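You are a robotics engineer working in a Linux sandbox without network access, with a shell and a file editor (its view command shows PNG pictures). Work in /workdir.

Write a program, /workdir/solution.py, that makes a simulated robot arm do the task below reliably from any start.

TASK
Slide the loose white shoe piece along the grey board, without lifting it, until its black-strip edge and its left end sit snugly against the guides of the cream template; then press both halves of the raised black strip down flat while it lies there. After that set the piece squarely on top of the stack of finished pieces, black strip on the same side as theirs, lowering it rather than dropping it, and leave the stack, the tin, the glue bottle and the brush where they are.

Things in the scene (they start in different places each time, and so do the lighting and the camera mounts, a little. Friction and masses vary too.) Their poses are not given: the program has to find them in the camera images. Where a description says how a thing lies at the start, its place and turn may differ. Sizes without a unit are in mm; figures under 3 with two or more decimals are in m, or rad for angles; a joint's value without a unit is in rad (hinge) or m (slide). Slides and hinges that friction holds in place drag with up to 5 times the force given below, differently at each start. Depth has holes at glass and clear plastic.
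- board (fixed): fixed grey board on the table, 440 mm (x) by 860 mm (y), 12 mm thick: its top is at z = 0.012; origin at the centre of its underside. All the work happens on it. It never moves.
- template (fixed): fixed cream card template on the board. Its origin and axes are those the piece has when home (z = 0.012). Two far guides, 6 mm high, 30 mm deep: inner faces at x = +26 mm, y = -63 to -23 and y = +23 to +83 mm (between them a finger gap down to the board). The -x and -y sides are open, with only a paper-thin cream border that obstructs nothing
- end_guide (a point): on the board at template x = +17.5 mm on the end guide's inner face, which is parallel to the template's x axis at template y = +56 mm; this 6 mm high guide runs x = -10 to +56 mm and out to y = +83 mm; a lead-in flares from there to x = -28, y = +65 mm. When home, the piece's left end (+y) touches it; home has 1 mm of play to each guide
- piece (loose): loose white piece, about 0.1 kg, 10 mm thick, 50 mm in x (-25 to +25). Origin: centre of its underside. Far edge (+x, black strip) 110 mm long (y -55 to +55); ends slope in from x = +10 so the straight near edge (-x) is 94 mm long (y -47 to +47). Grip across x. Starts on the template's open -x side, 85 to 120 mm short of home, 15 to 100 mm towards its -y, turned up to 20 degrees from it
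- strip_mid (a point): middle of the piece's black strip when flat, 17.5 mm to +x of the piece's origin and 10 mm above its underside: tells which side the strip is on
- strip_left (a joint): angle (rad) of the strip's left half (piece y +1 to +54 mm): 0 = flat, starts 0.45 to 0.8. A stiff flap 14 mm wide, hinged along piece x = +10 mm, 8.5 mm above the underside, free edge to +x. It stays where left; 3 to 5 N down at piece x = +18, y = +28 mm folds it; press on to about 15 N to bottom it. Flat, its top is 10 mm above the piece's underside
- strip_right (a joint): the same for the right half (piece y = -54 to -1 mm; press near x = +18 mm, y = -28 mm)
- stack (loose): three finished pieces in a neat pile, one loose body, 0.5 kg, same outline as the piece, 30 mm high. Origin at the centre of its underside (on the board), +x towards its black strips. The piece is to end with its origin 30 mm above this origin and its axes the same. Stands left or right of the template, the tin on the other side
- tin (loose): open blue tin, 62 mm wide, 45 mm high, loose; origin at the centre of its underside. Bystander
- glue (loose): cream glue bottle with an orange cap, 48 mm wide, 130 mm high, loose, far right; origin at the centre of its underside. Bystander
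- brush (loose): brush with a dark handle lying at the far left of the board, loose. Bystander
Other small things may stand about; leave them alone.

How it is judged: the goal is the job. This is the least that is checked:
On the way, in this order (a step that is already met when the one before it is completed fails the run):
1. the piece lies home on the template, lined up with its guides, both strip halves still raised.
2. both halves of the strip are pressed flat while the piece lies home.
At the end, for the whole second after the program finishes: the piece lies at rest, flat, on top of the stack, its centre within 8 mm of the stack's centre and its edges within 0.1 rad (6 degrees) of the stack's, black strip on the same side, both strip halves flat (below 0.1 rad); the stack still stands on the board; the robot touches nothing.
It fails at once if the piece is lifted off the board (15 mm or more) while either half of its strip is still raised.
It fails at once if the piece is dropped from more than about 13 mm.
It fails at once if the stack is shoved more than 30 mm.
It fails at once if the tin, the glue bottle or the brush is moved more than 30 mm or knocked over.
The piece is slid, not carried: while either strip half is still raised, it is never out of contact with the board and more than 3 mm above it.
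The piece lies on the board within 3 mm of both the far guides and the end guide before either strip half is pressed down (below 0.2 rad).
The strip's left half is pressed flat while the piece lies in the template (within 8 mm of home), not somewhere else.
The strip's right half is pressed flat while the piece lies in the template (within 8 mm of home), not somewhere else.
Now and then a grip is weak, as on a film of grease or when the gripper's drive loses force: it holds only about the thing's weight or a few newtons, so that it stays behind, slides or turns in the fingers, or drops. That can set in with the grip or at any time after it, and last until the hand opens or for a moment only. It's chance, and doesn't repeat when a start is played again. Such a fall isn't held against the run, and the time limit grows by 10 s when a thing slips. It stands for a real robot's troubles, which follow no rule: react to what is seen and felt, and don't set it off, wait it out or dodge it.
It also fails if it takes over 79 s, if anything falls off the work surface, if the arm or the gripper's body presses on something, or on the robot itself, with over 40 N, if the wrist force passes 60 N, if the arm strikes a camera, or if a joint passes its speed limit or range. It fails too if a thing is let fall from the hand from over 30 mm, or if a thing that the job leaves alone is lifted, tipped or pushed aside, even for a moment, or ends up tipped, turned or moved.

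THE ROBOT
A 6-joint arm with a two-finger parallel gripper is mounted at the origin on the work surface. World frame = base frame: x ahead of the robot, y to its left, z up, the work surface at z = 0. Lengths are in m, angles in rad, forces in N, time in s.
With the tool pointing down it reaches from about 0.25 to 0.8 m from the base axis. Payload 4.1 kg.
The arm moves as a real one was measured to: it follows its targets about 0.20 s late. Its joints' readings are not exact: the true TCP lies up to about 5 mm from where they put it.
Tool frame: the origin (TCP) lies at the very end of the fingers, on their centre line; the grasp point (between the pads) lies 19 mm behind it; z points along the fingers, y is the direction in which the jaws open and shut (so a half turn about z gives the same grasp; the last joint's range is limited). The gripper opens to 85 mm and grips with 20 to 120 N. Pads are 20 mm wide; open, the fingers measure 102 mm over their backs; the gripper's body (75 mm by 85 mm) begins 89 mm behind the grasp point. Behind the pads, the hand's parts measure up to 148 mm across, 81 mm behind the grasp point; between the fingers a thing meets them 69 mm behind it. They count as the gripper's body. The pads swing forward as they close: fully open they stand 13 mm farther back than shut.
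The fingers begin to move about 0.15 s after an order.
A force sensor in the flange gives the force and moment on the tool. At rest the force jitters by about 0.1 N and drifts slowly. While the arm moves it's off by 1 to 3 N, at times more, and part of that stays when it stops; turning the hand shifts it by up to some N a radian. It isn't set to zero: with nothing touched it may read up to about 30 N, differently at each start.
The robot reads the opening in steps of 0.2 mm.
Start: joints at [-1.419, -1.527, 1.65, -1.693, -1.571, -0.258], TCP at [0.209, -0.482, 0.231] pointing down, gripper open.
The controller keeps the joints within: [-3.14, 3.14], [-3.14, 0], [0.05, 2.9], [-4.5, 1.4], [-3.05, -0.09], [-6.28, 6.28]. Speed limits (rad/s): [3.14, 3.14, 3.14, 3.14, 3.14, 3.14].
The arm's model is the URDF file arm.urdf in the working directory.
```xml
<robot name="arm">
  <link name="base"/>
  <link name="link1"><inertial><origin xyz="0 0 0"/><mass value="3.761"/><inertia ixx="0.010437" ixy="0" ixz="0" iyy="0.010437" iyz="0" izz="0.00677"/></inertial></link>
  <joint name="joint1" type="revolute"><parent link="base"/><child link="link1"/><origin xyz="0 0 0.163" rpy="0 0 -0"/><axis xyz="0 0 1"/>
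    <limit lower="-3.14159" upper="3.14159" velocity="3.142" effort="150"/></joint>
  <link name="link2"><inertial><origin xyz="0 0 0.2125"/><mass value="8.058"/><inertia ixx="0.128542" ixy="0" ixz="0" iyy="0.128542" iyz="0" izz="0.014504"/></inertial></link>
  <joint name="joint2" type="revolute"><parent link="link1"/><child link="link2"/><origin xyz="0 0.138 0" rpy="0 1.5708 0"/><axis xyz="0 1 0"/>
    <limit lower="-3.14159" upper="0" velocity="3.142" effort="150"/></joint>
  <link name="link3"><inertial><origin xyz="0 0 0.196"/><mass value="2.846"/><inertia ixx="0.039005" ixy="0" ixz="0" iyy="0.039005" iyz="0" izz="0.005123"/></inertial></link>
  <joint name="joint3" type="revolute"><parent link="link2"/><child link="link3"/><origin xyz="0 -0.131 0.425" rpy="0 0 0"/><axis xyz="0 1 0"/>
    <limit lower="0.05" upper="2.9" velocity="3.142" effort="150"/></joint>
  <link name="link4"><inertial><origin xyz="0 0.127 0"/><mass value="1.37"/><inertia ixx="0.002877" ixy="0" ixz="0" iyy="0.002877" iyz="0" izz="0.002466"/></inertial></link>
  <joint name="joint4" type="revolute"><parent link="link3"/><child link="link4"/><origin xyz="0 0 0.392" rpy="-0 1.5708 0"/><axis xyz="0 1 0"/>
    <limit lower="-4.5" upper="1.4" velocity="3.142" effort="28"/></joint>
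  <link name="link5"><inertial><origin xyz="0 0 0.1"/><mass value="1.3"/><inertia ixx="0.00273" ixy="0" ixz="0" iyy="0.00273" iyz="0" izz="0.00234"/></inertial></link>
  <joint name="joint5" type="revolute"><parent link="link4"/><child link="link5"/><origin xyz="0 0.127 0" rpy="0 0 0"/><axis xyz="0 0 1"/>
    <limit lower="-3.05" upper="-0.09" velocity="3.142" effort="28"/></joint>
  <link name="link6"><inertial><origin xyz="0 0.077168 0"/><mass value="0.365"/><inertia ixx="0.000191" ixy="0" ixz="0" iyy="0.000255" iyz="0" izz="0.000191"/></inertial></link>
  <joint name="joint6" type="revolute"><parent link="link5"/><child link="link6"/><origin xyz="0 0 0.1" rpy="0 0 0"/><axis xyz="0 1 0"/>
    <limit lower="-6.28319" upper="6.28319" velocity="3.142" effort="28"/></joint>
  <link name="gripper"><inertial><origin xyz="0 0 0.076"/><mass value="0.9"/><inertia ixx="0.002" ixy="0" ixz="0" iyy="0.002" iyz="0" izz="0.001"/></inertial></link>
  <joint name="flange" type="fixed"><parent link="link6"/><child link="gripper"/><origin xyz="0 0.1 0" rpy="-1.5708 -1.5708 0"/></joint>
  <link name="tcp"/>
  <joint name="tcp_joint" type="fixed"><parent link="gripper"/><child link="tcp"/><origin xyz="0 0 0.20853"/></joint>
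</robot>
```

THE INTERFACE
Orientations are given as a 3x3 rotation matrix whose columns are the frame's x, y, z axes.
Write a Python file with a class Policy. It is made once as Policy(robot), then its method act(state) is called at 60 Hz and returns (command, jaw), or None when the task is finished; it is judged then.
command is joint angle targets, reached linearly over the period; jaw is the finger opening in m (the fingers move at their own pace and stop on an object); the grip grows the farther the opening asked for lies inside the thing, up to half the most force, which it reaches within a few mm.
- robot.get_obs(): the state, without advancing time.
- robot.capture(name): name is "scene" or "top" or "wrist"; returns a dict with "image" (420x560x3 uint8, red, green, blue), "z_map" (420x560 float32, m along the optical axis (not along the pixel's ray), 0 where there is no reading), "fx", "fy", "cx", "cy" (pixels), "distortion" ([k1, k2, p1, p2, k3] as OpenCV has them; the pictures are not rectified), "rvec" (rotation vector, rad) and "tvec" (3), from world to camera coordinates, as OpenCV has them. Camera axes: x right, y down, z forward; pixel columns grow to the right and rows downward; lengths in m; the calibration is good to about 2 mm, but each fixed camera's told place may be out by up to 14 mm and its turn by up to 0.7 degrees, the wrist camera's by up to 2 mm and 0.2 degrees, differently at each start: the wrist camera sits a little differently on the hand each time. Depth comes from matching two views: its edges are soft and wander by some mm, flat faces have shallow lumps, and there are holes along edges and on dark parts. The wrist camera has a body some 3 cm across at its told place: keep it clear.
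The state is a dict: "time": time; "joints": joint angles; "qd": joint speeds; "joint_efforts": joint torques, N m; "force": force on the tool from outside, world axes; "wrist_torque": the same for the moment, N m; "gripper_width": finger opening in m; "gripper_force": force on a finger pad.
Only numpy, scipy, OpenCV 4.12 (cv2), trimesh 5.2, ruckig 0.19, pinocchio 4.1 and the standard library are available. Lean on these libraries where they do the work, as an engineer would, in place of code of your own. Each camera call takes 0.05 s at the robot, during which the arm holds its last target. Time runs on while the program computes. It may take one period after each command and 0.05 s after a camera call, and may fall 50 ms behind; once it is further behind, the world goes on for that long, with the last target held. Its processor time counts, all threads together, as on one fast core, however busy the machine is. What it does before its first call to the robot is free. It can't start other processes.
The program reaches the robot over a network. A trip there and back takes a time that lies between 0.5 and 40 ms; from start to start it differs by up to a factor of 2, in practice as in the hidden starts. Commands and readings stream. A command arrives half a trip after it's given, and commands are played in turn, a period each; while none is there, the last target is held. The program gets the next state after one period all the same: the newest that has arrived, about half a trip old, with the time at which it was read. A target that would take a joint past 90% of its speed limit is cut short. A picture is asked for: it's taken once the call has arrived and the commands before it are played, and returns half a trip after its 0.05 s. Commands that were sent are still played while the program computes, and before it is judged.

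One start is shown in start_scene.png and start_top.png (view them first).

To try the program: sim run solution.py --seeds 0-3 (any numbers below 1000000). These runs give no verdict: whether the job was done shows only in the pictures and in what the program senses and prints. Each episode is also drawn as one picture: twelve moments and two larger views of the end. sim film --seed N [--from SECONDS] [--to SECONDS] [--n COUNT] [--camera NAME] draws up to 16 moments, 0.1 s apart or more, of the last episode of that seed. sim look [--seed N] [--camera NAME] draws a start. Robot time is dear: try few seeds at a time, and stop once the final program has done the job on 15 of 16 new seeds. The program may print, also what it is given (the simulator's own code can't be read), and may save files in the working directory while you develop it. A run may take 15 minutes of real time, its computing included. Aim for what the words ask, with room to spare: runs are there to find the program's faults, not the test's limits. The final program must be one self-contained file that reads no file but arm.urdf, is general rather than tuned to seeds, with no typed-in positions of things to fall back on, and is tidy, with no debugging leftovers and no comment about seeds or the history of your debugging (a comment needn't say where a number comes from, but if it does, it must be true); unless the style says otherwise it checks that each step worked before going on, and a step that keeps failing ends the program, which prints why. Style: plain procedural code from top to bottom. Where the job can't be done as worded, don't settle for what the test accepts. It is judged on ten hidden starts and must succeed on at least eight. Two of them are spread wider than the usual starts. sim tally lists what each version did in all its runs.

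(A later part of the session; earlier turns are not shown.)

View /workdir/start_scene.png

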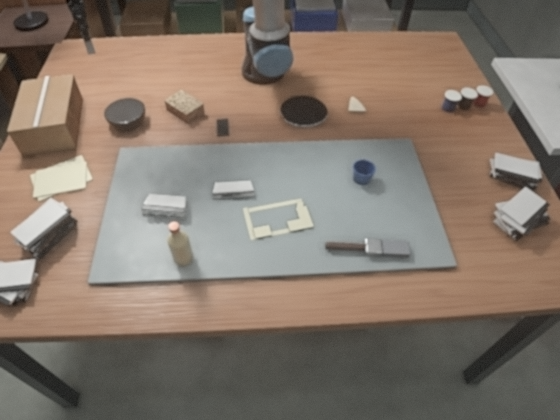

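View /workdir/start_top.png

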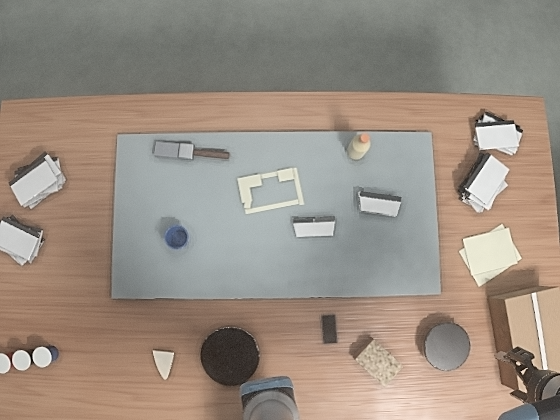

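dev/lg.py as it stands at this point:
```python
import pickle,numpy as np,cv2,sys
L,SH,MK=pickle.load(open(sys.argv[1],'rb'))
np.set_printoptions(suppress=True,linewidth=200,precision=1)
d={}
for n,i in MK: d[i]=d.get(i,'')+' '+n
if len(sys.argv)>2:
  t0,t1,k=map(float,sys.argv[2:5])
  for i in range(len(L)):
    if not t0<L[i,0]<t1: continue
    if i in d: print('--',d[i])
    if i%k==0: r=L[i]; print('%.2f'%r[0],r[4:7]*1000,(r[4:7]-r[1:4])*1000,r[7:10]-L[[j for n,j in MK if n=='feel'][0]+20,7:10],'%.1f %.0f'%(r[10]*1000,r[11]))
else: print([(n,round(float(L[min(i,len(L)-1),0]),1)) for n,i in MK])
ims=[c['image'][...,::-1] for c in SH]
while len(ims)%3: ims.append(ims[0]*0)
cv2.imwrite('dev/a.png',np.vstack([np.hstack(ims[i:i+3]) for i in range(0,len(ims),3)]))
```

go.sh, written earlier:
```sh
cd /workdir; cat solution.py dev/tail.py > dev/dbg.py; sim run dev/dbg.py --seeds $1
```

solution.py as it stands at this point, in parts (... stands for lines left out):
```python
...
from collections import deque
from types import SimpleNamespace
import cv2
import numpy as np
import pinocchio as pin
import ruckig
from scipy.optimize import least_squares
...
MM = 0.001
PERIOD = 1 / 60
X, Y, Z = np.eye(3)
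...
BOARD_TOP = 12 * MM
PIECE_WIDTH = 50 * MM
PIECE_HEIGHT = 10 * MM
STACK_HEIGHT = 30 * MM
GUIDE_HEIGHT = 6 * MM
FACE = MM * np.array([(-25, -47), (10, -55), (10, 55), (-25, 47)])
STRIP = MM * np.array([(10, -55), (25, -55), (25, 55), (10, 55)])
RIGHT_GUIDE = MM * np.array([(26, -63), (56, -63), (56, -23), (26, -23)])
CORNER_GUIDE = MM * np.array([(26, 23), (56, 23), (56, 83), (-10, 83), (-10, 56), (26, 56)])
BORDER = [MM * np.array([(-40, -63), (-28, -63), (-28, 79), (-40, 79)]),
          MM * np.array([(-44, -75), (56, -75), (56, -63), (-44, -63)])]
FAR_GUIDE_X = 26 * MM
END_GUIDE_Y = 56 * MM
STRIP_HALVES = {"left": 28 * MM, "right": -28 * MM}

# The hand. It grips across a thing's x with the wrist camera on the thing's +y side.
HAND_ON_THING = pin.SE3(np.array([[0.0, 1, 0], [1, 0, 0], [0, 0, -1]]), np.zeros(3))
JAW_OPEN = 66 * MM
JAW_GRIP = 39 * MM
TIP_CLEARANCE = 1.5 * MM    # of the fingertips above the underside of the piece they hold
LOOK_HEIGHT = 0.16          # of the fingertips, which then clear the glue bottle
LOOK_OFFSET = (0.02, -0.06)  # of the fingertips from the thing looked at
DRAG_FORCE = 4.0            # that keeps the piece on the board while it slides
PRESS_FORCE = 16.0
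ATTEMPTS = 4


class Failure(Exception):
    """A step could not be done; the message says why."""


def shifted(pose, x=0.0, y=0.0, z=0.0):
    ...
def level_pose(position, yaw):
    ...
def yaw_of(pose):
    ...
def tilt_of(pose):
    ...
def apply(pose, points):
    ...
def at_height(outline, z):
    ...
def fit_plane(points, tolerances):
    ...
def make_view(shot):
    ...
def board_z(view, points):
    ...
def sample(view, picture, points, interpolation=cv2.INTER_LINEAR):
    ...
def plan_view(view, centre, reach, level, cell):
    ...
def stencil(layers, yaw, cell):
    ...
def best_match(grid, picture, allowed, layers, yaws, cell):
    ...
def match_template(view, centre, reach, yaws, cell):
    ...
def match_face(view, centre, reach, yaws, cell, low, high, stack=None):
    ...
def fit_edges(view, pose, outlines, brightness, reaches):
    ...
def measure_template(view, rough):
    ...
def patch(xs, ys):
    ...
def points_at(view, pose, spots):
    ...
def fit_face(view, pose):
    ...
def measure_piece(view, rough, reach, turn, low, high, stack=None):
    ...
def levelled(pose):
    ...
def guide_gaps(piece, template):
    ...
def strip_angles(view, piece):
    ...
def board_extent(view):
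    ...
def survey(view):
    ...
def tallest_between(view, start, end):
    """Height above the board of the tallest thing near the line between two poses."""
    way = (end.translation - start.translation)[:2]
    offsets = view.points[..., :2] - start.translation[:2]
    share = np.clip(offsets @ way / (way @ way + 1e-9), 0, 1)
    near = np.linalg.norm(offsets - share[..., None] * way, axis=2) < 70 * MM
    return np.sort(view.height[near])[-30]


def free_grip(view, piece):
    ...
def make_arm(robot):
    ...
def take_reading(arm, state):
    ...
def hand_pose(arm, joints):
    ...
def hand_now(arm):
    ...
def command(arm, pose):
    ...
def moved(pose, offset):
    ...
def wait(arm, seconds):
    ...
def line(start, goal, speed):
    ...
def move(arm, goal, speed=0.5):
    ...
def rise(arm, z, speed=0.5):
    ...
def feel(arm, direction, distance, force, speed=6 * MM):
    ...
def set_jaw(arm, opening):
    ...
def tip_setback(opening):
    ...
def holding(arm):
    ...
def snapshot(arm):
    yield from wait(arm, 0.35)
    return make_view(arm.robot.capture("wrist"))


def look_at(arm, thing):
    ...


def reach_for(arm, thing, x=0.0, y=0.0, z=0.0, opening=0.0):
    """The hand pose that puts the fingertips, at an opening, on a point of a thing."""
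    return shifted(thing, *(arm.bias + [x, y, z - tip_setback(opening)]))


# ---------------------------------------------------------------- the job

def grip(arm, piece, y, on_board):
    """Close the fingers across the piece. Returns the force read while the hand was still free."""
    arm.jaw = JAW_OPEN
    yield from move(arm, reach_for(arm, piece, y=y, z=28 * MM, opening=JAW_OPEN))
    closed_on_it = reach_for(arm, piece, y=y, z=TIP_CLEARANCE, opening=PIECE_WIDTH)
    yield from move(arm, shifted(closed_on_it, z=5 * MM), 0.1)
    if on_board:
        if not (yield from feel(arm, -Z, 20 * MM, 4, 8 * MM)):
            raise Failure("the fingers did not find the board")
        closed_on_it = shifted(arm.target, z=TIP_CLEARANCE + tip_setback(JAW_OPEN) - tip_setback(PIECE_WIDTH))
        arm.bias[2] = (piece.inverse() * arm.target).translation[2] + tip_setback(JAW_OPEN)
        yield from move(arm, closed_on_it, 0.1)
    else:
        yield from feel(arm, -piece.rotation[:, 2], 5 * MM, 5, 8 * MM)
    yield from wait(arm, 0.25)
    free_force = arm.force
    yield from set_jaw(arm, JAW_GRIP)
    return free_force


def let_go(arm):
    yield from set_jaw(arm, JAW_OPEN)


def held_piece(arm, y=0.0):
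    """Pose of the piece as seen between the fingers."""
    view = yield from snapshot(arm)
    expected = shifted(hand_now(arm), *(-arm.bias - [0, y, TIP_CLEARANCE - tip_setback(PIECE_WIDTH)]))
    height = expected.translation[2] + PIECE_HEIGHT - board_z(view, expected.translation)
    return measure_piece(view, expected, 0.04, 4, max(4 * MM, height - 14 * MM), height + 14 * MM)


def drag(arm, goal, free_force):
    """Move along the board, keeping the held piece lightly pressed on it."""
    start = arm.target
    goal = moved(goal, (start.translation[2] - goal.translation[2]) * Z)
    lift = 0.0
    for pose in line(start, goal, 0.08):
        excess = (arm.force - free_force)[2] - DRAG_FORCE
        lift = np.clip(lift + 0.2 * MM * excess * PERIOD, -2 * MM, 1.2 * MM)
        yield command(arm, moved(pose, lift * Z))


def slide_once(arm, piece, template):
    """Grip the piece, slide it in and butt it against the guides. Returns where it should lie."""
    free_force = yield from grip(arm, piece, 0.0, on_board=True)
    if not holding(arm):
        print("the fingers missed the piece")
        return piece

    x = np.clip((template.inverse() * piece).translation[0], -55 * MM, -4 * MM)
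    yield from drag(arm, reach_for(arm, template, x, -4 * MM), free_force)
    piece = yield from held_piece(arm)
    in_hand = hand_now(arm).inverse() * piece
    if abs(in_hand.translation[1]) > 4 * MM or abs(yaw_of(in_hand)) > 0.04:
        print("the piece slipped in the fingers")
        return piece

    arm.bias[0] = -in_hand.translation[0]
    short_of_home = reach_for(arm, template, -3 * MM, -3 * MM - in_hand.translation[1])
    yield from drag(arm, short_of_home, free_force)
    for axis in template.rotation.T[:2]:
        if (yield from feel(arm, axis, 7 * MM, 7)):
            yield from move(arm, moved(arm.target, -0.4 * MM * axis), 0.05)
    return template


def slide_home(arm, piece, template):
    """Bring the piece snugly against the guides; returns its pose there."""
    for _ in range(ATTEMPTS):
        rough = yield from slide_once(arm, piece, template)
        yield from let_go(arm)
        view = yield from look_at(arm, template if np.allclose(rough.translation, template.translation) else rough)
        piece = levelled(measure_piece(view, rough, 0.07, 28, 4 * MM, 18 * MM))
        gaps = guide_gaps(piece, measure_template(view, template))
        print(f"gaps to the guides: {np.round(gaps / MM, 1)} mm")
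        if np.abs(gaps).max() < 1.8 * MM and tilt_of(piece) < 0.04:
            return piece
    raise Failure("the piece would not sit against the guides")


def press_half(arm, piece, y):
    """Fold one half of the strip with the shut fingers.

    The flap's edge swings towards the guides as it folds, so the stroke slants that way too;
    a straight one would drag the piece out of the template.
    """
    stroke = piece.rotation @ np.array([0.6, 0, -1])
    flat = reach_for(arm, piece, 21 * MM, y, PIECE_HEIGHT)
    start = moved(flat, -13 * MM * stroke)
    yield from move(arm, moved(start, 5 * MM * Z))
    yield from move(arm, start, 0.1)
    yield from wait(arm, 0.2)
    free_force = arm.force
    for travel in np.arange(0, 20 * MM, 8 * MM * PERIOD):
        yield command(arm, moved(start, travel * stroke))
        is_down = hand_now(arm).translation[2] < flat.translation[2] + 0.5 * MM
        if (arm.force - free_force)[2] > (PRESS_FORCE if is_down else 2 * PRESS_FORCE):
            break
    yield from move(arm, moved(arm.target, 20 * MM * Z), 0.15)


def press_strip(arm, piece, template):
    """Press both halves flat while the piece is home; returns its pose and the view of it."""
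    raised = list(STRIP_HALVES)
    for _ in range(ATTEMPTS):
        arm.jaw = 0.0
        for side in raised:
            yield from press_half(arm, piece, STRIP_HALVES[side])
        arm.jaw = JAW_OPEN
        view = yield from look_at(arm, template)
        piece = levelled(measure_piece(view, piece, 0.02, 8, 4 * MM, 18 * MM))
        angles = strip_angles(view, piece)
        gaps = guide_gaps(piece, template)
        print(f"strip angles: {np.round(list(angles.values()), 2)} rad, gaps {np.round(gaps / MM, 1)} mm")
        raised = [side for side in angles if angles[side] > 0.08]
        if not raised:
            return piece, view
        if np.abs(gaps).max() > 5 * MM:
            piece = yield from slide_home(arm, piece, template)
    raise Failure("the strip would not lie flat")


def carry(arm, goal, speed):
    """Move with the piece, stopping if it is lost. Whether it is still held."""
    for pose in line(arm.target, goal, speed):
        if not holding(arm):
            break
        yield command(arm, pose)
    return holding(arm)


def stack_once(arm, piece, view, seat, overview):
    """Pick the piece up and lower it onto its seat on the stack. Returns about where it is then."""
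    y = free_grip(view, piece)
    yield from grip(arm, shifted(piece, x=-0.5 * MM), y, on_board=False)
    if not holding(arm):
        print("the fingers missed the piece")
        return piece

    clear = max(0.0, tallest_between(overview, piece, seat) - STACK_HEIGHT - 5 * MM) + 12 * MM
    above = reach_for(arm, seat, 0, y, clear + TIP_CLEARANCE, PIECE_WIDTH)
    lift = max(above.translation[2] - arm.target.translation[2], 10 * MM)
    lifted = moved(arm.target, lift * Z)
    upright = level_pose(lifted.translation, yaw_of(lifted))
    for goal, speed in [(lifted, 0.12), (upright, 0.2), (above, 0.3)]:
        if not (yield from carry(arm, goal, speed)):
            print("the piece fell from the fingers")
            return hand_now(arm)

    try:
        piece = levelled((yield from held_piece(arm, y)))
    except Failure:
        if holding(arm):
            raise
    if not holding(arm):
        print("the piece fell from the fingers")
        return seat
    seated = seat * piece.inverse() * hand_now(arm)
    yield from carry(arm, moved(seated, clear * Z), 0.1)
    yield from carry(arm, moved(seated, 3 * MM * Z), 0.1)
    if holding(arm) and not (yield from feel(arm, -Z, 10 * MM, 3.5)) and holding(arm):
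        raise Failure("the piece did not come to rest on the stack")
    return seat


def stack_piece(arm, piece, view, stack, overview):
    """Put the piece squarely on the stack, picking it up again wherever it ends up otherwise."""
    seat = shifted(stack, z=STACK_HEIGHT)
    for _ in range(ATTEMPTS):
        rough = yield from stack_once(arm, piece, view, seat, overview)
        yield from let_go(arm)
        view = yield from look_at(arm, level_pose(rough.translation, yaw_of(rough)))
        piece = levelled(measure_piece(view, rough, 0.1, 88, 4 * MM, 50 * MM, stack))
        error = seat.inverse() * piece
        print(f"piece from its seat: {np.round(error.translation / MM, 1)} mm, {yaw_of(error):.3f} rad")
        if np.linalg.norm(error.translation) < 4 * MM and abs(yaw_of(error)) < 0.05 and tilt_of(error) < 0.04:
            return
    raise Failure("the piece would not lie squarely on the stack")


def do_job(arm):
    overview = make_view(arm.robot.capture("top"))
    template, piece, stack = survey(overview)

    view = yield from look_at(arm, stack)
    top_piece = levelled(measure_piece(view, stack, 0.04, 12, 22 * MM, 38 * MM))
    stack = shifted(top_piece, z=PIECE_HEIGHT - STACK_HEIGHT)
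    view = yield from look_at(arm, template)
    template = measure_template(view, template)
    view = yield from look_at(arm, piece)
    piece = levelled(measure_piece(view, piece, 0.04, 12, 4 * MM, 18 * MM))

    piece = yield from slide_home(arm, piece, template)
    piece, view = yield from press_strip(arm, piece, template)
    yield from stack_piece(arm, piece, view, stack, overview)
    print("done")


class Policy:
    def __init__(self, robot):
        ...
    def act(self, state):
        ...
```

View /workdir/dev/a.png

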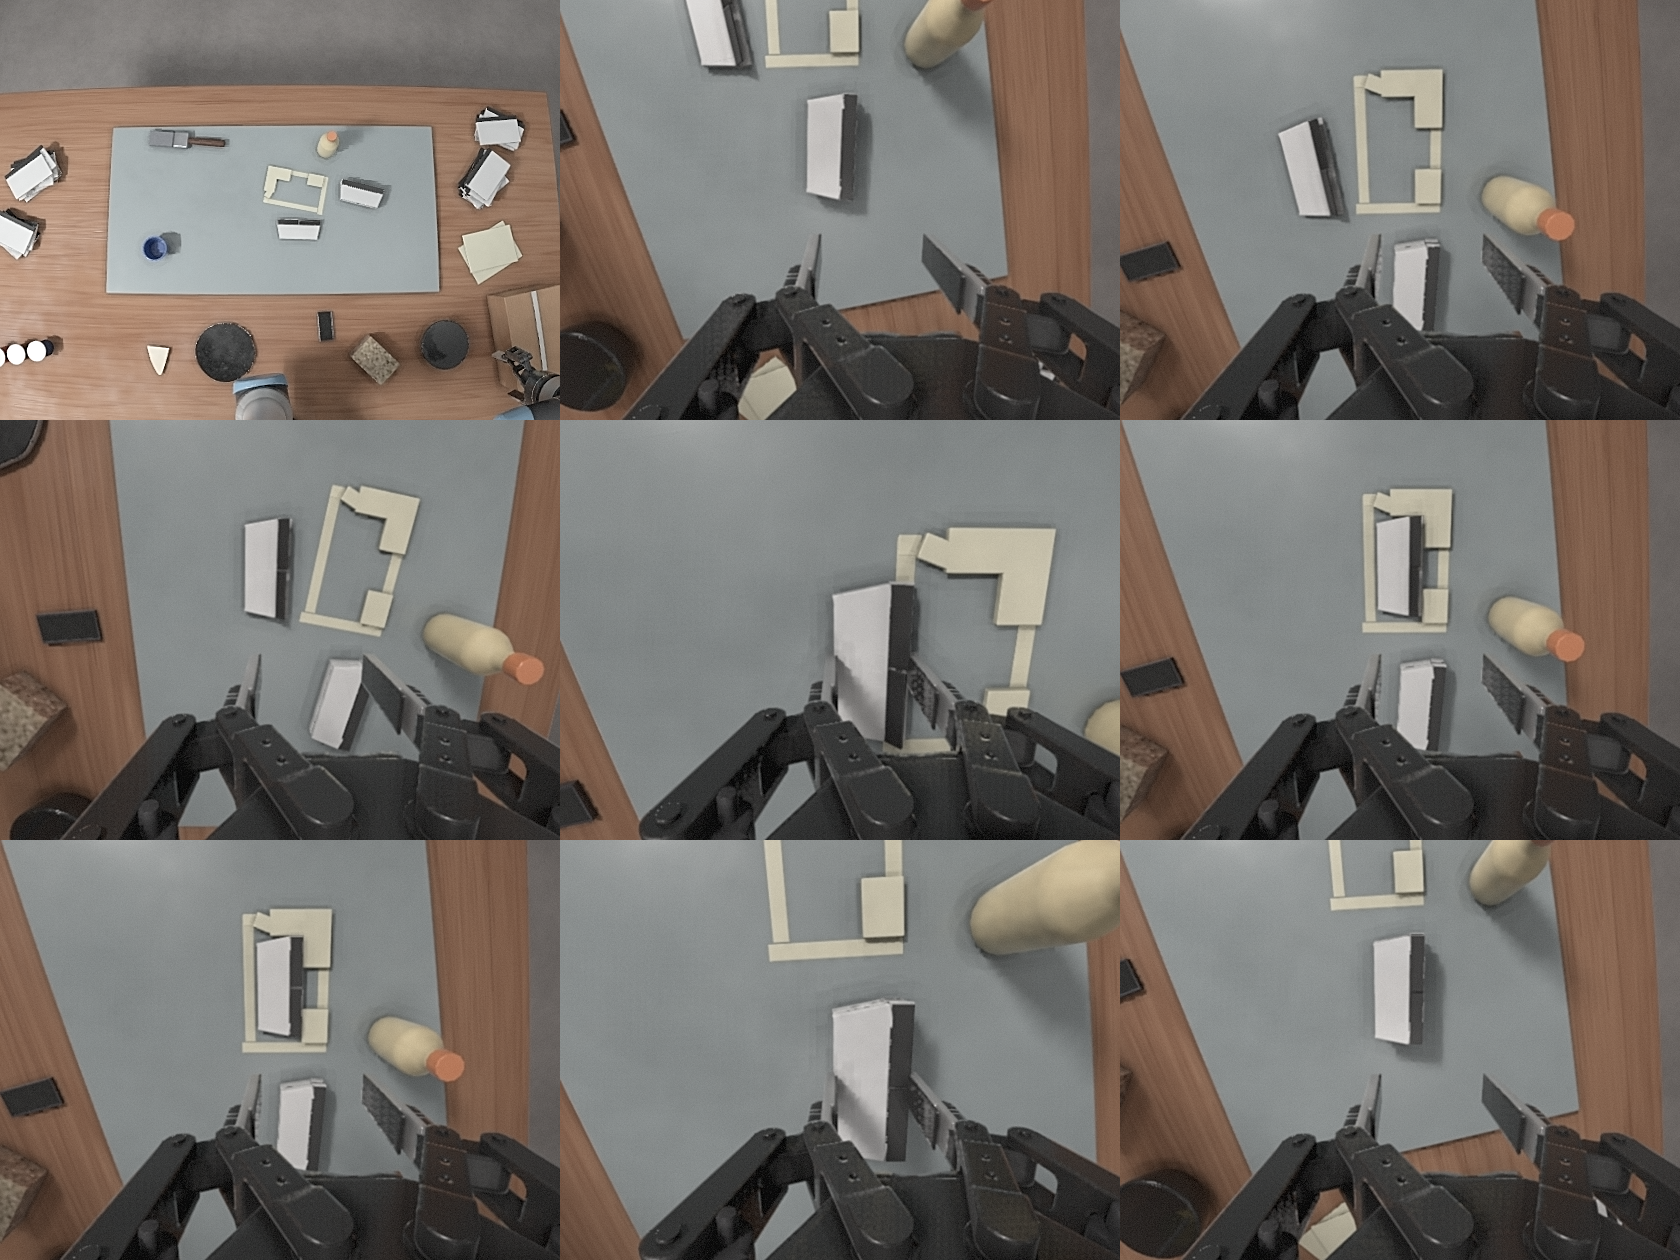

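```bash
cd /workdir; python3 - <<'E'
s=open('solution.py').read()
def rep(a,b):
    global s
    assert s.count(a)==1,(s.count(a),a); s=s.replace(a,b)
rep('''    return make_view(arm.robot.capture("wrist"))''','''    shot = arm.robot.capture("wrist")
    take_reading(arm, arm.robot.get_obs())
    return make_view(shot)''')
rep("axis=2) < 70 * MM\n    return np.sort","axis=2) < 80 * MM\n    return np.sort")
rep("PRESS_FORCE = 16.0","PRESS_FORCE = 14.0          # the arm's lag adds a few newtons")
i=s.index("# ---------------------------------------------------------------- the job"); j=s.index("def do_job")
s=s[:i]+'''# ---------------------------------------------------------------- the job

def grip(arm, piece, y, touch_board):
    """Close the fingers across the piece. Returns the force read while the hand was still free."""
    arm.jaw = JAW_OPEN
    yield from move(arm, reach_for(arm, piece, 0, y, 28 * MM, JAW_OPEN))
    yield from move(arm, reach_for(arm, piece, 0, y, TIP_CLEARANCE + 4 * MM, PIECE_WIDTH), 0.1)
    if touch_board:
        if not (yield from feel(arm, -Z, 20 * MM, 4, 8 * MM)):
            raise Failure("the fingers did not find the board")
        arm.bias[2] = (piece.inverse() * arm.target).translation[2] + tip_setback(JAW_OPEN)
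        yield from move(arm, reach_for(arm, piece, 0, y, TIP_CLEARANCE, PIECE_WIDTH), 0.1)
    else:
        yield from feel(arm, -piece.rotation[:, 2], 4 * MM, 5, 8 * MM)
    yield from wait(arm, 0.25)
    free_force = arm.force
    yield from set_jaw(arm, JAW_GRIP)
    return free_force


def held_piece(arm, y):
    """Pose of the piece as seen between the fingers, gripped at y; None if it is not there."""
    view = yield from snapshot(arm)
    expected = hand_now(arm) * reach_for(arm, pin.SE3.Identity(), 0, y, TIP_CLEARANCE, PIECE_WIDTH).inverse()
    height = expected.translation[2] + PIECE_HEIGHT - board_z(view, expected.translation)
    try:
        piece = measure_piece(view, expected, 0.04, 4, max(4 * MM, height - 14 * MM), height + 14 * MM)
    except Failure:
        return None
    return levelled(piece) if holding(arm) else None


def drag(arm, goal, free_force):
    """Move along the board, keeping the held piece lightly pressed on it."""
    start = arm.target
    goal = moved(goal, (start.translation[2] - goal.translation[2]) * Z)
    lift = 0.0
    for pose in line(start, goal, 0.07):
        excess = (arm.force - free_force)[2] - DRAG_FORCE
        lift = np.clip(lift + 0.2 * MM * excess * PERIOD, -2 * MM, 1.2 * MM)
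        yield command(arm, moved(pose, lift * Z))


def slide_once(arm, piece, template):
    """Grip the piece, slide it in and butt it against the guides. Returns about where it is then."""
    free_force = yield from grip(arm, piece, 0.0, touch_board=True)
    if not holding(arm):
        print("the fingers missed the piece")
        return piece

    # Line up in front of the template, and see there whether the piece came along.
    x = np.clip((template.inverse() * piece).translation[0], -55 * MM, -4 * MM)
    yield from drag(arm, reach_for(arm, template, x, -4 * MM), free_force)
    piece = yield from held_piece(arm, 0.0)
    in_hand = None if piece is None else hand_now(arm).inverse() * piece
    if in_hand is None or abs(in_hand.translation[1]) > 4 * MM or abs(yaw_of(in_hand)) > 0.04:
        print("the piece slipped in the fingers")
        return shifted(template, x, -30 * MM)

    arm.bias[0] = -in_hand.translation[0]
    yield from drag(arm, reach_for(arm, template, -3 * MM, -3 * MM - in_hand.translation[1]), free_force)
    for axis in template.rotation.T[:2]:
        if (yield from feel(arm, axis, 7 * MM, 7)):
            yield from move(arm, moved(arm.target, -0.4 * MM * axis), 0.05)
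    return template


def slide_home(arm, piece, template):
    """Bring the piece snugly against the guides; returns its pose there."""
    for _ in range(ATTEMPTS):
        rough = yield from slide_once(arm, piece, template)
        yield from set_jaw(arm, JAW_OPEN)
        view = yield from look_at(arm, rough)
        piece = levelled(measure_piece(view, rough, 0.09, 48, 4 * MM, 18 * MM))
        gaps = guide_gaps(piece, template)
        print(f"gaps to the guides: {np.round(gaps / MM, 1)} mm")
        if np.abs(gaps).max() < 1.8 * MM and tilt_of(piece) < 0.04:
            return piece
    raise Failure("the piece would not sit against the guides")


def press_half(arm, piece, y):
    """Fold one half of the strip with the shut fingers, and bottom it.

    The flap's edge swings towards the guides as it folds, so the stroke slants that way too;
    a straight one would drag the piece out of the template.
    """
    flat = reach_for(arm, piece, 21 * MM, y, PIECE_HEIGHT)
    start = shifted(flat, x=-7.5 * MM, z=13 * MM)
    yield from move(arm, shifted(start, z=5 * MM))
    yield from move(arm, start, 0.1)
    yield from wait(arm, 0.2)
    free_force = arm.force
    for pose in [*line(start, flat, 10 * MM), *line(flat, shifted(flat, z=-7 * MM), 2.5 * MM)]:
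        yield command(arm, pose)
        is_down = hand_now(arm).translation[2] < flat.translation[2] + 0.3 * MM
        if (arm.force - free_force)[2] > (PRESS_FORCE if is_down else STIFF_STRIP_FORCE):
            break
    yield from move(arm, moved(arm.target, 20 * MM * Z), 0.15)


def press_strip(arm, piece, template):
    """Press both halves flat while the piece is home; returns its pose and the view of it."""
    raised = list(STRIP_HALVES)
    for _ in range(ATTEMPTS):
        arm.jaw = 0.0
        for side in raised:
            yield from press_half(arm, piece, STRIP_HALVES[side])
        arm.jaw = JAW_OPEN
        view = yield from look_at(arm, template)
        piece = levelled(measure_piece(view, piece, 0.02, 8, 4 * MM, 18 * MM))
        angles = strip_angles(view, piece)
        gaps = guide_gaps(piece, template)
        print(f"strip angles: {np.round(list(angles.values()), 2)} rad, gaps: {np.round(gaps / MM, 1)} mm")
        raised = [side for side in angles if angles[side] > 0.08]
        if not raised:
            return piece, view
        if np.abs(gaps).max() > 3 * MM:
            piece = yield from slide_home(arm, piece, template)
    raise Failure("the strip would not lie flat")


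def carry(arm, goals, speed):
    """Move with the piece through some poses, stopping if it is lost. Whether it is still held."""
    for goal in goals:
        for pose in line(arm.target, goal, speed):
            if not holding(arm):
                return False
            yield command(arm, pose)
    return holding(arm)


def stack_once(arm, piece, view, seat, overview):
    """Pick the piece up and lower it onto its seat on the stack. Returns about where it is then."""
    y = free_grip(view, piece)
    yield from grip(arm, shifted(piece, x=-0.5 * MM), y, touch_board=False)
    if not holding(arm) or arm.state["gripper_force"] < FIRM_GRIP_FORCE:
        print("the fingers have no firm hold of the piece")
        return piece

    # Hover a little to the camera's side of the stack, which the piece then hides from view.
    hover = reach_for(arm, seat, 0, y + 8 * MM, HOVER + TIP_CLEARANCE, PIECE_WIDTH)
    extra = max(0.0, tallest_between(overview, piece, seat) - STACK_HEIGHT - 8 * MM)
    arrival = moved(hover, extra * Z)
    lifted = moved(arm.target, max(arrival.translation[2] - arm.target.translation[2], 8 * MM) * Z)
    upright = level_pose(lifted.translation, yaw_of(lifted))
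    if not ((yield from carry(arm, [lifted, upright], 0.12)) and (yield from carry(arm, [arrival, hover], 0.25))):
        print("the piece fell from the fingers")
        return hand_now(arm)

    piece = yield from held_piece(arm, y)
    seated = reach_for(arm, seat, 0, y, TIP_CLEARANCE, PIECE_WIDTH)
    if piece is not None:
        seated = seat * piece.inverse() * hand_now(arm)
    if (yield from carry(arm, [moved(seated, HOVER * Z), moved(seated, 3 * MM * Z)], 0.1)):
        yield from feel(arm, -Z, 7 * MM, 3.5)
    else:
        print("the piece fell from the fingers")
    return seat


def stack_piece(arm, piece, view, stack, overview):
    """Put the piece squarely on the stack, picking it up again wherever it ends up otherwise."""
    seat = shifted(stack, z=STACK_HEIGHT)
    for _ in range(ATTEMPTS):
        rough = yield from stack_once(arm, piece, view, seat, overview)
        yield from set_jaw(arm, JAW_OPEN)
        view = yield from look_at(arm, rough)
        piece = levelled(measure_piece(view, rough, 0.1, 88, 4 * MM, 50 * MM, stack))
        error = seat.inverse() * piece
        print(f"piece from its seat: {np.round(error.translation / MM, 1)} mm, {yaw_of(error):.3f} rad")
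        if np.linalg.norm(error.translation) < 4.5 * MM and max(abs(yaw_of(error)), tilt_of(error)) < 0.05:
            return
    raise Failure("the piece would not lie squarely on the stack")


'''+s[j:]
rep("ATTEMPTS = 4","STIFF_STRIP_FORCE = 30.0    # the most to put on a flap that is not down yet\nFIRM_GRIP_FORCE = 25.0\nATTEMPTS = 4")
rep("LOOK_HEIGHT = 0.16 ","HOVER = 12 * MM             # of the carried piece above the stack\nLOOK_HEIGHT = 0.16 ")
open('solution.py','w').write(s)
E
sed -i 's/grip let_go/grip set_jaw/' dev/tail.py; sh dev/go.sh 3-8
```

```text
seed 3: ran (42.01 s, 0.82 s of it while the program computed)
  peaks (forces smoothed over 0.04 s; joint_speed as a share of its limit): {'wrist_N': 24.94, 'joint_speed': 0.61}
  printed:
    18.4 gaps to the guides: [0.2 0.2 0.1] mm
    29.7 strip angles: [ 0.01 -0.05] rad, gaps: [-0.4 -0.   0. ] mm
    40.5 piece from its seat: [ 0.3 -0.4 -0. ] mm, 0.001 rad
    40.5 done
    40.5 dev/log/220625.pkl bias [ 0.1  0.  -0.5]
seed 4: ran (41.5 s, 0.86 s of it while the program computed)
  peaks (forces smoothed over 0.04 s; joint_speed as a share of its limit): {'wrist_N': 22.17, 'joint_speed': 0.4}
  printed:
    18.1 gaps to the guides: [0.5 0.5 0.2] mm
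    29.8 strip angles: [ 0.02 -0.03] rad, gaps: [ 0.2 -0.3  0.3] mm
    40.0 piece from its seat: [-0.6  0.2  0.2] mm, 0.002 rad
    40.0 done
    40.0 dev/log/220621.pkl bias [0.4 0.  3.7]
seed 5: ran (41.55 s, 0.82 s of it while the program computed)
  peaks (forces smoothed over 0.04 s; joint_speed as a share of its limit): {'wrist_N': 21.68, 'joint_speed': 0.58}
  printed:
    18.0 gaps to the guides: [ 0.2  0.1 -0. ] mm
    29.6 strip angles: [ 0.02 -0.04] rad, gaps: [-0.5 -0.2  0.1] mm
    40.1 piece from its seat: [ 0.4 -0.1  0. ] mm, -0.002 rad
    40.1 done
    40.1 dev/log/220619.pkl bias [-0.2  0.   0.7]
seed 6: ran (41.45 s, 0.68 s of it while the program computed)
  peaks (forces smoothed over 0.04 s; joint_speed as a share of its limit): {'wrist_N': 21.32, 'joint_speed': 0.64}
  printed:
    17.7 gaps to the guides: [ 0.4  0.3 -0. ] mm
    29.2 strip angles: [ 0.04 -0.02] rad, gaps: [-0.3 -0.1  0.2] mm
    40.0 piece from its seat: [ 0.  -0.3  0.1] mm, -0.006 rad
    40.0 done
    40.0 dev/log/220622.pkl bias [-0.1  0.  -0.8]
seed 7: ran (41.53 s, 0.76 s of it while the program computed)
  peaks (forces smoothed over 0.04 s; joint_speed as a share of its limit): {'wrist_N': 21.86, 'joint_speed': 0.38}
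  printed:
    18.1 gaps to the guides: [ 0.2  0.1 -0.1] mm
    29.5 strip angles: [-0.01 -0.03] rad, gaps: [-0.6 -0.1 -0.1] mm
    40.0 piece from its seat: [-0.2  0.8  0.1] mm, 0.003 rad
    40.0 done
    40.0 dev/log/220971.pkl bias [ 0.6  0.  -0.4]
seed 8: ran (40.78 s, 0.82 s of it while the program computed)
  peaks (forces smoothed over 0.04 s; joint_speed as a share of its limit): {'wrist_N': 24.87, 'joint_speed': 0.59}
  printed:
    17.7 gaps to the guides: [0.2 0.  0.2] mm
    29.1 strip angles: [ 0.03 -0.04] rad, gaps: [-0.3 -0.1  0.3] mm
    39.3 piece from its seat: [ 0.6 -0.3 -0.1] mm, -0.003 rad
    39.3 done
    39.3 dev/log/220978.pkl bias [ 1.   0.  -0.1]
seed 3 drawn, picture: /workdir/pics/film_10_3.png
seed 4 drawn, picture: /workdir/pics/film_10_4.png
seed 5 drawn, picture: /workdir/pics/film_10_5.png
seed 6 drawn, picture: /workdir/pics/film_10_6.png
seed 7 drawn, picture: /workdir/pics/film_10_7.png
seed 8 drawn, picture: /workdir/pics/film_10_8.png
6 run
```

View /workdir/pics/film_10_8.png

```bash
cd /workdir; python3 - <<'E'
import pickle,numpy as np,glob
np.set_printoptions(suppress=True,linewidth=200,precision=1)
for f in sorted(glob.glob('dev/log/22*.pkl')):
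    L,SH,MK=pickle.load(open(f,'rb'))
    dr=[i for n,i in MK if n=='drag']; fe=[i for n,i in MK if n=='feel']; sj=[i for n,i in MK if n=='set_jaw']
    z0=L[sj[0]-3:sj[0],9].mean()
    print(f,'drag Fz',L[dr[0]:sj[1]:20,9]-z0)
    h=(L[:,10]>.042)&(L[:,10]<.0505)&(L[:,11]<40); print('  weak',h.sum())
E
python3 dev/lg.py dev/log/220978.pkl 19.5 24 6
```

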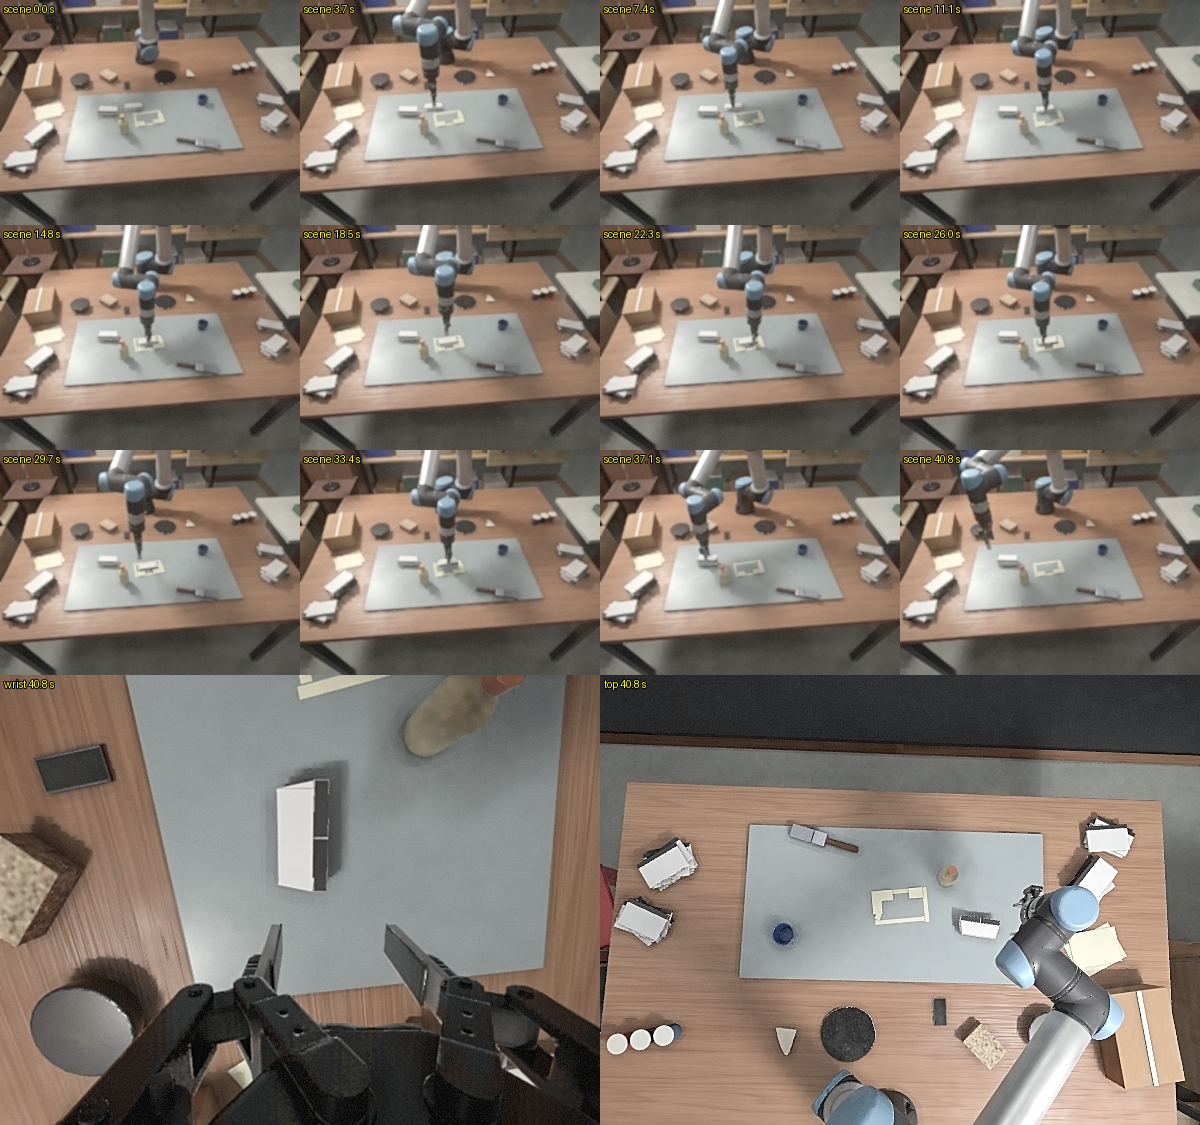

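```text
dev/log/220619.pkl drag Fz [15.9  8.7  2.5  2.3  2.8  5.2  4.7  5.   2.5  2.3  5.1  4.7  4.6  4.2 12.4  4.9  5.   5.2  5.   5.6]
  weak 13
dev/log/220621.pkl drag Fz [13.3  9.2  2.5  1.9  3.9  4.8  4.5  3.7  1.9  4.   4.3  4.7  4.2  4.1 10.3  5.2  5.7  6.   8.6]
  weak 13
dev/log/220622.pkl drag Fz [11.9  8.6  5.   3.   3.7  3.7  3.7  2.3  4.7  4.8  4.5  4.3  8.5  7.1  4.9  5.   5.5  5.2]
  weak 13
dev/log/220625.pkl drag Fz [13.7  8.7  2.2  2.2  3.4  5.3  5.   4.7  2.3  2.3  4.9  4.8  4.7  4.8 13.6  5.8  5.5  5.4  5.4  5.7]
  weak 13
dev/log/220971.pkl drag Fz [14.1  9.   3.   2.7  4.2  5.1  3.7  2.4  2.7  5.2  4.9  4.9  4.7  9.7  4.8  4.9  4.7  4.4  5.2]
  weak 13
dev/log/220978.pkl drag Fz [13.4  7.9  4.   3.2  4.4  4.1  4.3  4.3  2.4  5.1  4.7  4.5  4.5 15.7  5.1  4.7  4.3  4.6  4.2]
  weak 35
19.59 [586.   12.4  32.2] [-0.4 -0.   0.7] [-0.4  0.6 -0.1] 0.0 0
19.69 [586.1  12.4  32. ] [-0.7 -0.1  1.3] [-0.7  0.8  0.2] 0.0 0
19.79 [586.4  12.4  31.5] [-0.9 -0.1  1.6] [-0.7  0.3 -0. ] 0.0 0
19.89 [586.8  12.5  30.8] [-1.  -0.1  1.8] [-0.9  0.6  0.3] 0.0 0
19.99 [587.3  12.5  30. ] [-1.  -0.1  1.9] [-0.8  0.8 -0.2] 0.0 0
20.09 [587.8  12.6  29.2] [-1.1 -0.1  1.9] [-0.8  0.7  0.3] 0.0 0
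20.19 [588.3  12.6  28.3] [-1.1 -0.1  1.9] [-0.5  0.3 -0.1] 0.0 0
20.29 [588.7  12.7  27.4] [-1.1 -0.1  1.9] [-0.4  0.5  0.1] 0.0 0
20.39 [589.2  12.7  26.6] [-1.1 -0.1  1.9] [-0.8 -0.2 -0.1] 0.0 0
20.49 [589.7  12.8  25.7] [-1.1 -0.1  1.9] [-1.1  0.5 -0.1] 0.0 0
20.59 [590.3  12.8  24.9] [-1.1 -0.1  2. ] [-2.   0.1  2.6] -0.0 1
20.69 [590.8  12.9  24.1] [-1.1 -0.1  2. ] [-1.7  0.7  2.5] -0.0 1
20.79 [591.2  12.9  23.2] [-1.1 -0.2  2. ] [-2.   0.2  2.3] -0.0 1
20.89 [591.8  13.   22.4] [-1.  -0.1  2. ] [-2.2  0.6  2.7] -0.0 1
20.99 [592.2  13.   21.5] [-0.9 -0.1  1.7] [-2.9  0.2  2.8] -0.0 1
21.09 [592.5  13.1  20.7] [-0.8 -0.1  1.2] [-3.4  0.1  2.4] -0.0 1
21.19 [592.8  13.1  20. ] [-0.6 -0.1  0.6] [-3.3 -0.2  2.6] -0.0 1
21.29 [593.   13.1  19.7] [-0.3 -0.1  0.3] [-3.3 -0.   2.6] -0.0 1
21.39 [593.2  13.2  19.6] [-0.2 -0.   0.2] [-3.1  0.1  2.4] -0.0 1
21.49 [593.2  13.1  19.5] [-0.2 -0.1  0.2] [-3.5 -0.1  2.3] -0.0 1
21.59 [593.2  13.2  19.4] [-0.1 -0.   0.3] [-3.4  0.1  2.3] -0.0 1
21.69 [593.2  13.1  19.3] [-0.1 -0.1  0.5] [-3.   0.3  2.4] -0.0 1
21.79 [593.3  13.2  19.1] [-0.1 -0.   0.6] [-3.2  0.1  3. ] -0.0 1
21.89 [593.3  13.2  18.9] [-0.1 -0.   0.6] [-3.1  0.1  3. ] -0.0 2
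21.99 [593.3  13.2  18.7] [-0.1 -0.   0.7] [-3.1  0.1  4. ] -0.0 2
22.09 [593.4  13.2  18.6] [-0.  -0.   0.8] [-4.2  0.4  6.9] 0.0 4
22.19 [593.4  13.2  18.6] [ 0.1 -0.   1. ] [-5.9  0.6 10.3] 0.0 5
22.29 [593.5  13.2  18.5] [ 0.1 -0.   1.2] [-7.7  0.8 13.6] 0.0 7
22.39 [593.5  13.1  18.4] [ 0.2 -0.1  1. ] [-9.   1.2 16.8] 0.0 8
22.49 [593.6  13.1  18.4] [ 0.2 -0.1 -1.7] [-9.9  1.2 18.1] 0.0 9
22.59 [593.4  13.2  18.7] [ 0.  -0.  -7.6] [-3.2  0.2  2.6] 0.0 2
22.69 [593.3  13.2  21. ] [ -0.1   0.  -12.1] [-0.5  0.5 -1.2] 0.0 0
22.79 [593.3  13.2  26.1] [ -0.   -0.  -10.7] [-0.  -0.4 -1.2] 0.0 0
22.89 [593.4  13.2  31.4] [ 0.1 -0.  -5.8] [-0.3  0.3 -1.2] 0.0 0
--  press_half
22.99 [593.5  13.2  34.8] [ 0.2  2.1 -2.4] [-0.3  0.6 -1.1] 0.0 0
23.09 [593.4  12.8  36.3] [ 0.4 14.8 -0.9] [-0.6  1.1 -0.8] 0.0 0
23.19 [593.3   8.4  36.9] [ 0.7 31.2 -0.4] [-0.5  2.  -0.6] 0.0 0
23.29 [593.1  -3.6  37.2] [ 1.  35.5 -0.2] [-0.5  1.9 -0.7] 0.0 0
23.39 [592.9 -19.9  37.3] [ 0.8 23.4 -0.1] [-0.1  0.  -0.5] 0.0 0
23.49 [592.5 -32.8  37.3] [ 0.4 10.5  0.1] [ 0.2 -0.3 -0.7] 0.0 0
23.59 [592.3 -39.3  37.3] [0.2 4.  1.7] [-0.7  0.5  0.1] 0.0 0
23.69 [592.2 -41.8  36.9] [0.1 1.5 3.6] [-0.4  0.9 -0.5] 0.0 0
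23.79 [592.2 -42.8  35.5] [0.1 0.5 3.1] [ 0.3  1.1 -0.2] 0.0 0
23.89 [592.1 -43.1  33.9] [0.  0.2 1.5] [-0.4  0.3 -0.4] 0.0 0
23.99 [592.1 -43.2  32.9] [-0.   0.1  0.5] [-0.4  0.2 -0.1] 0.0 0
```

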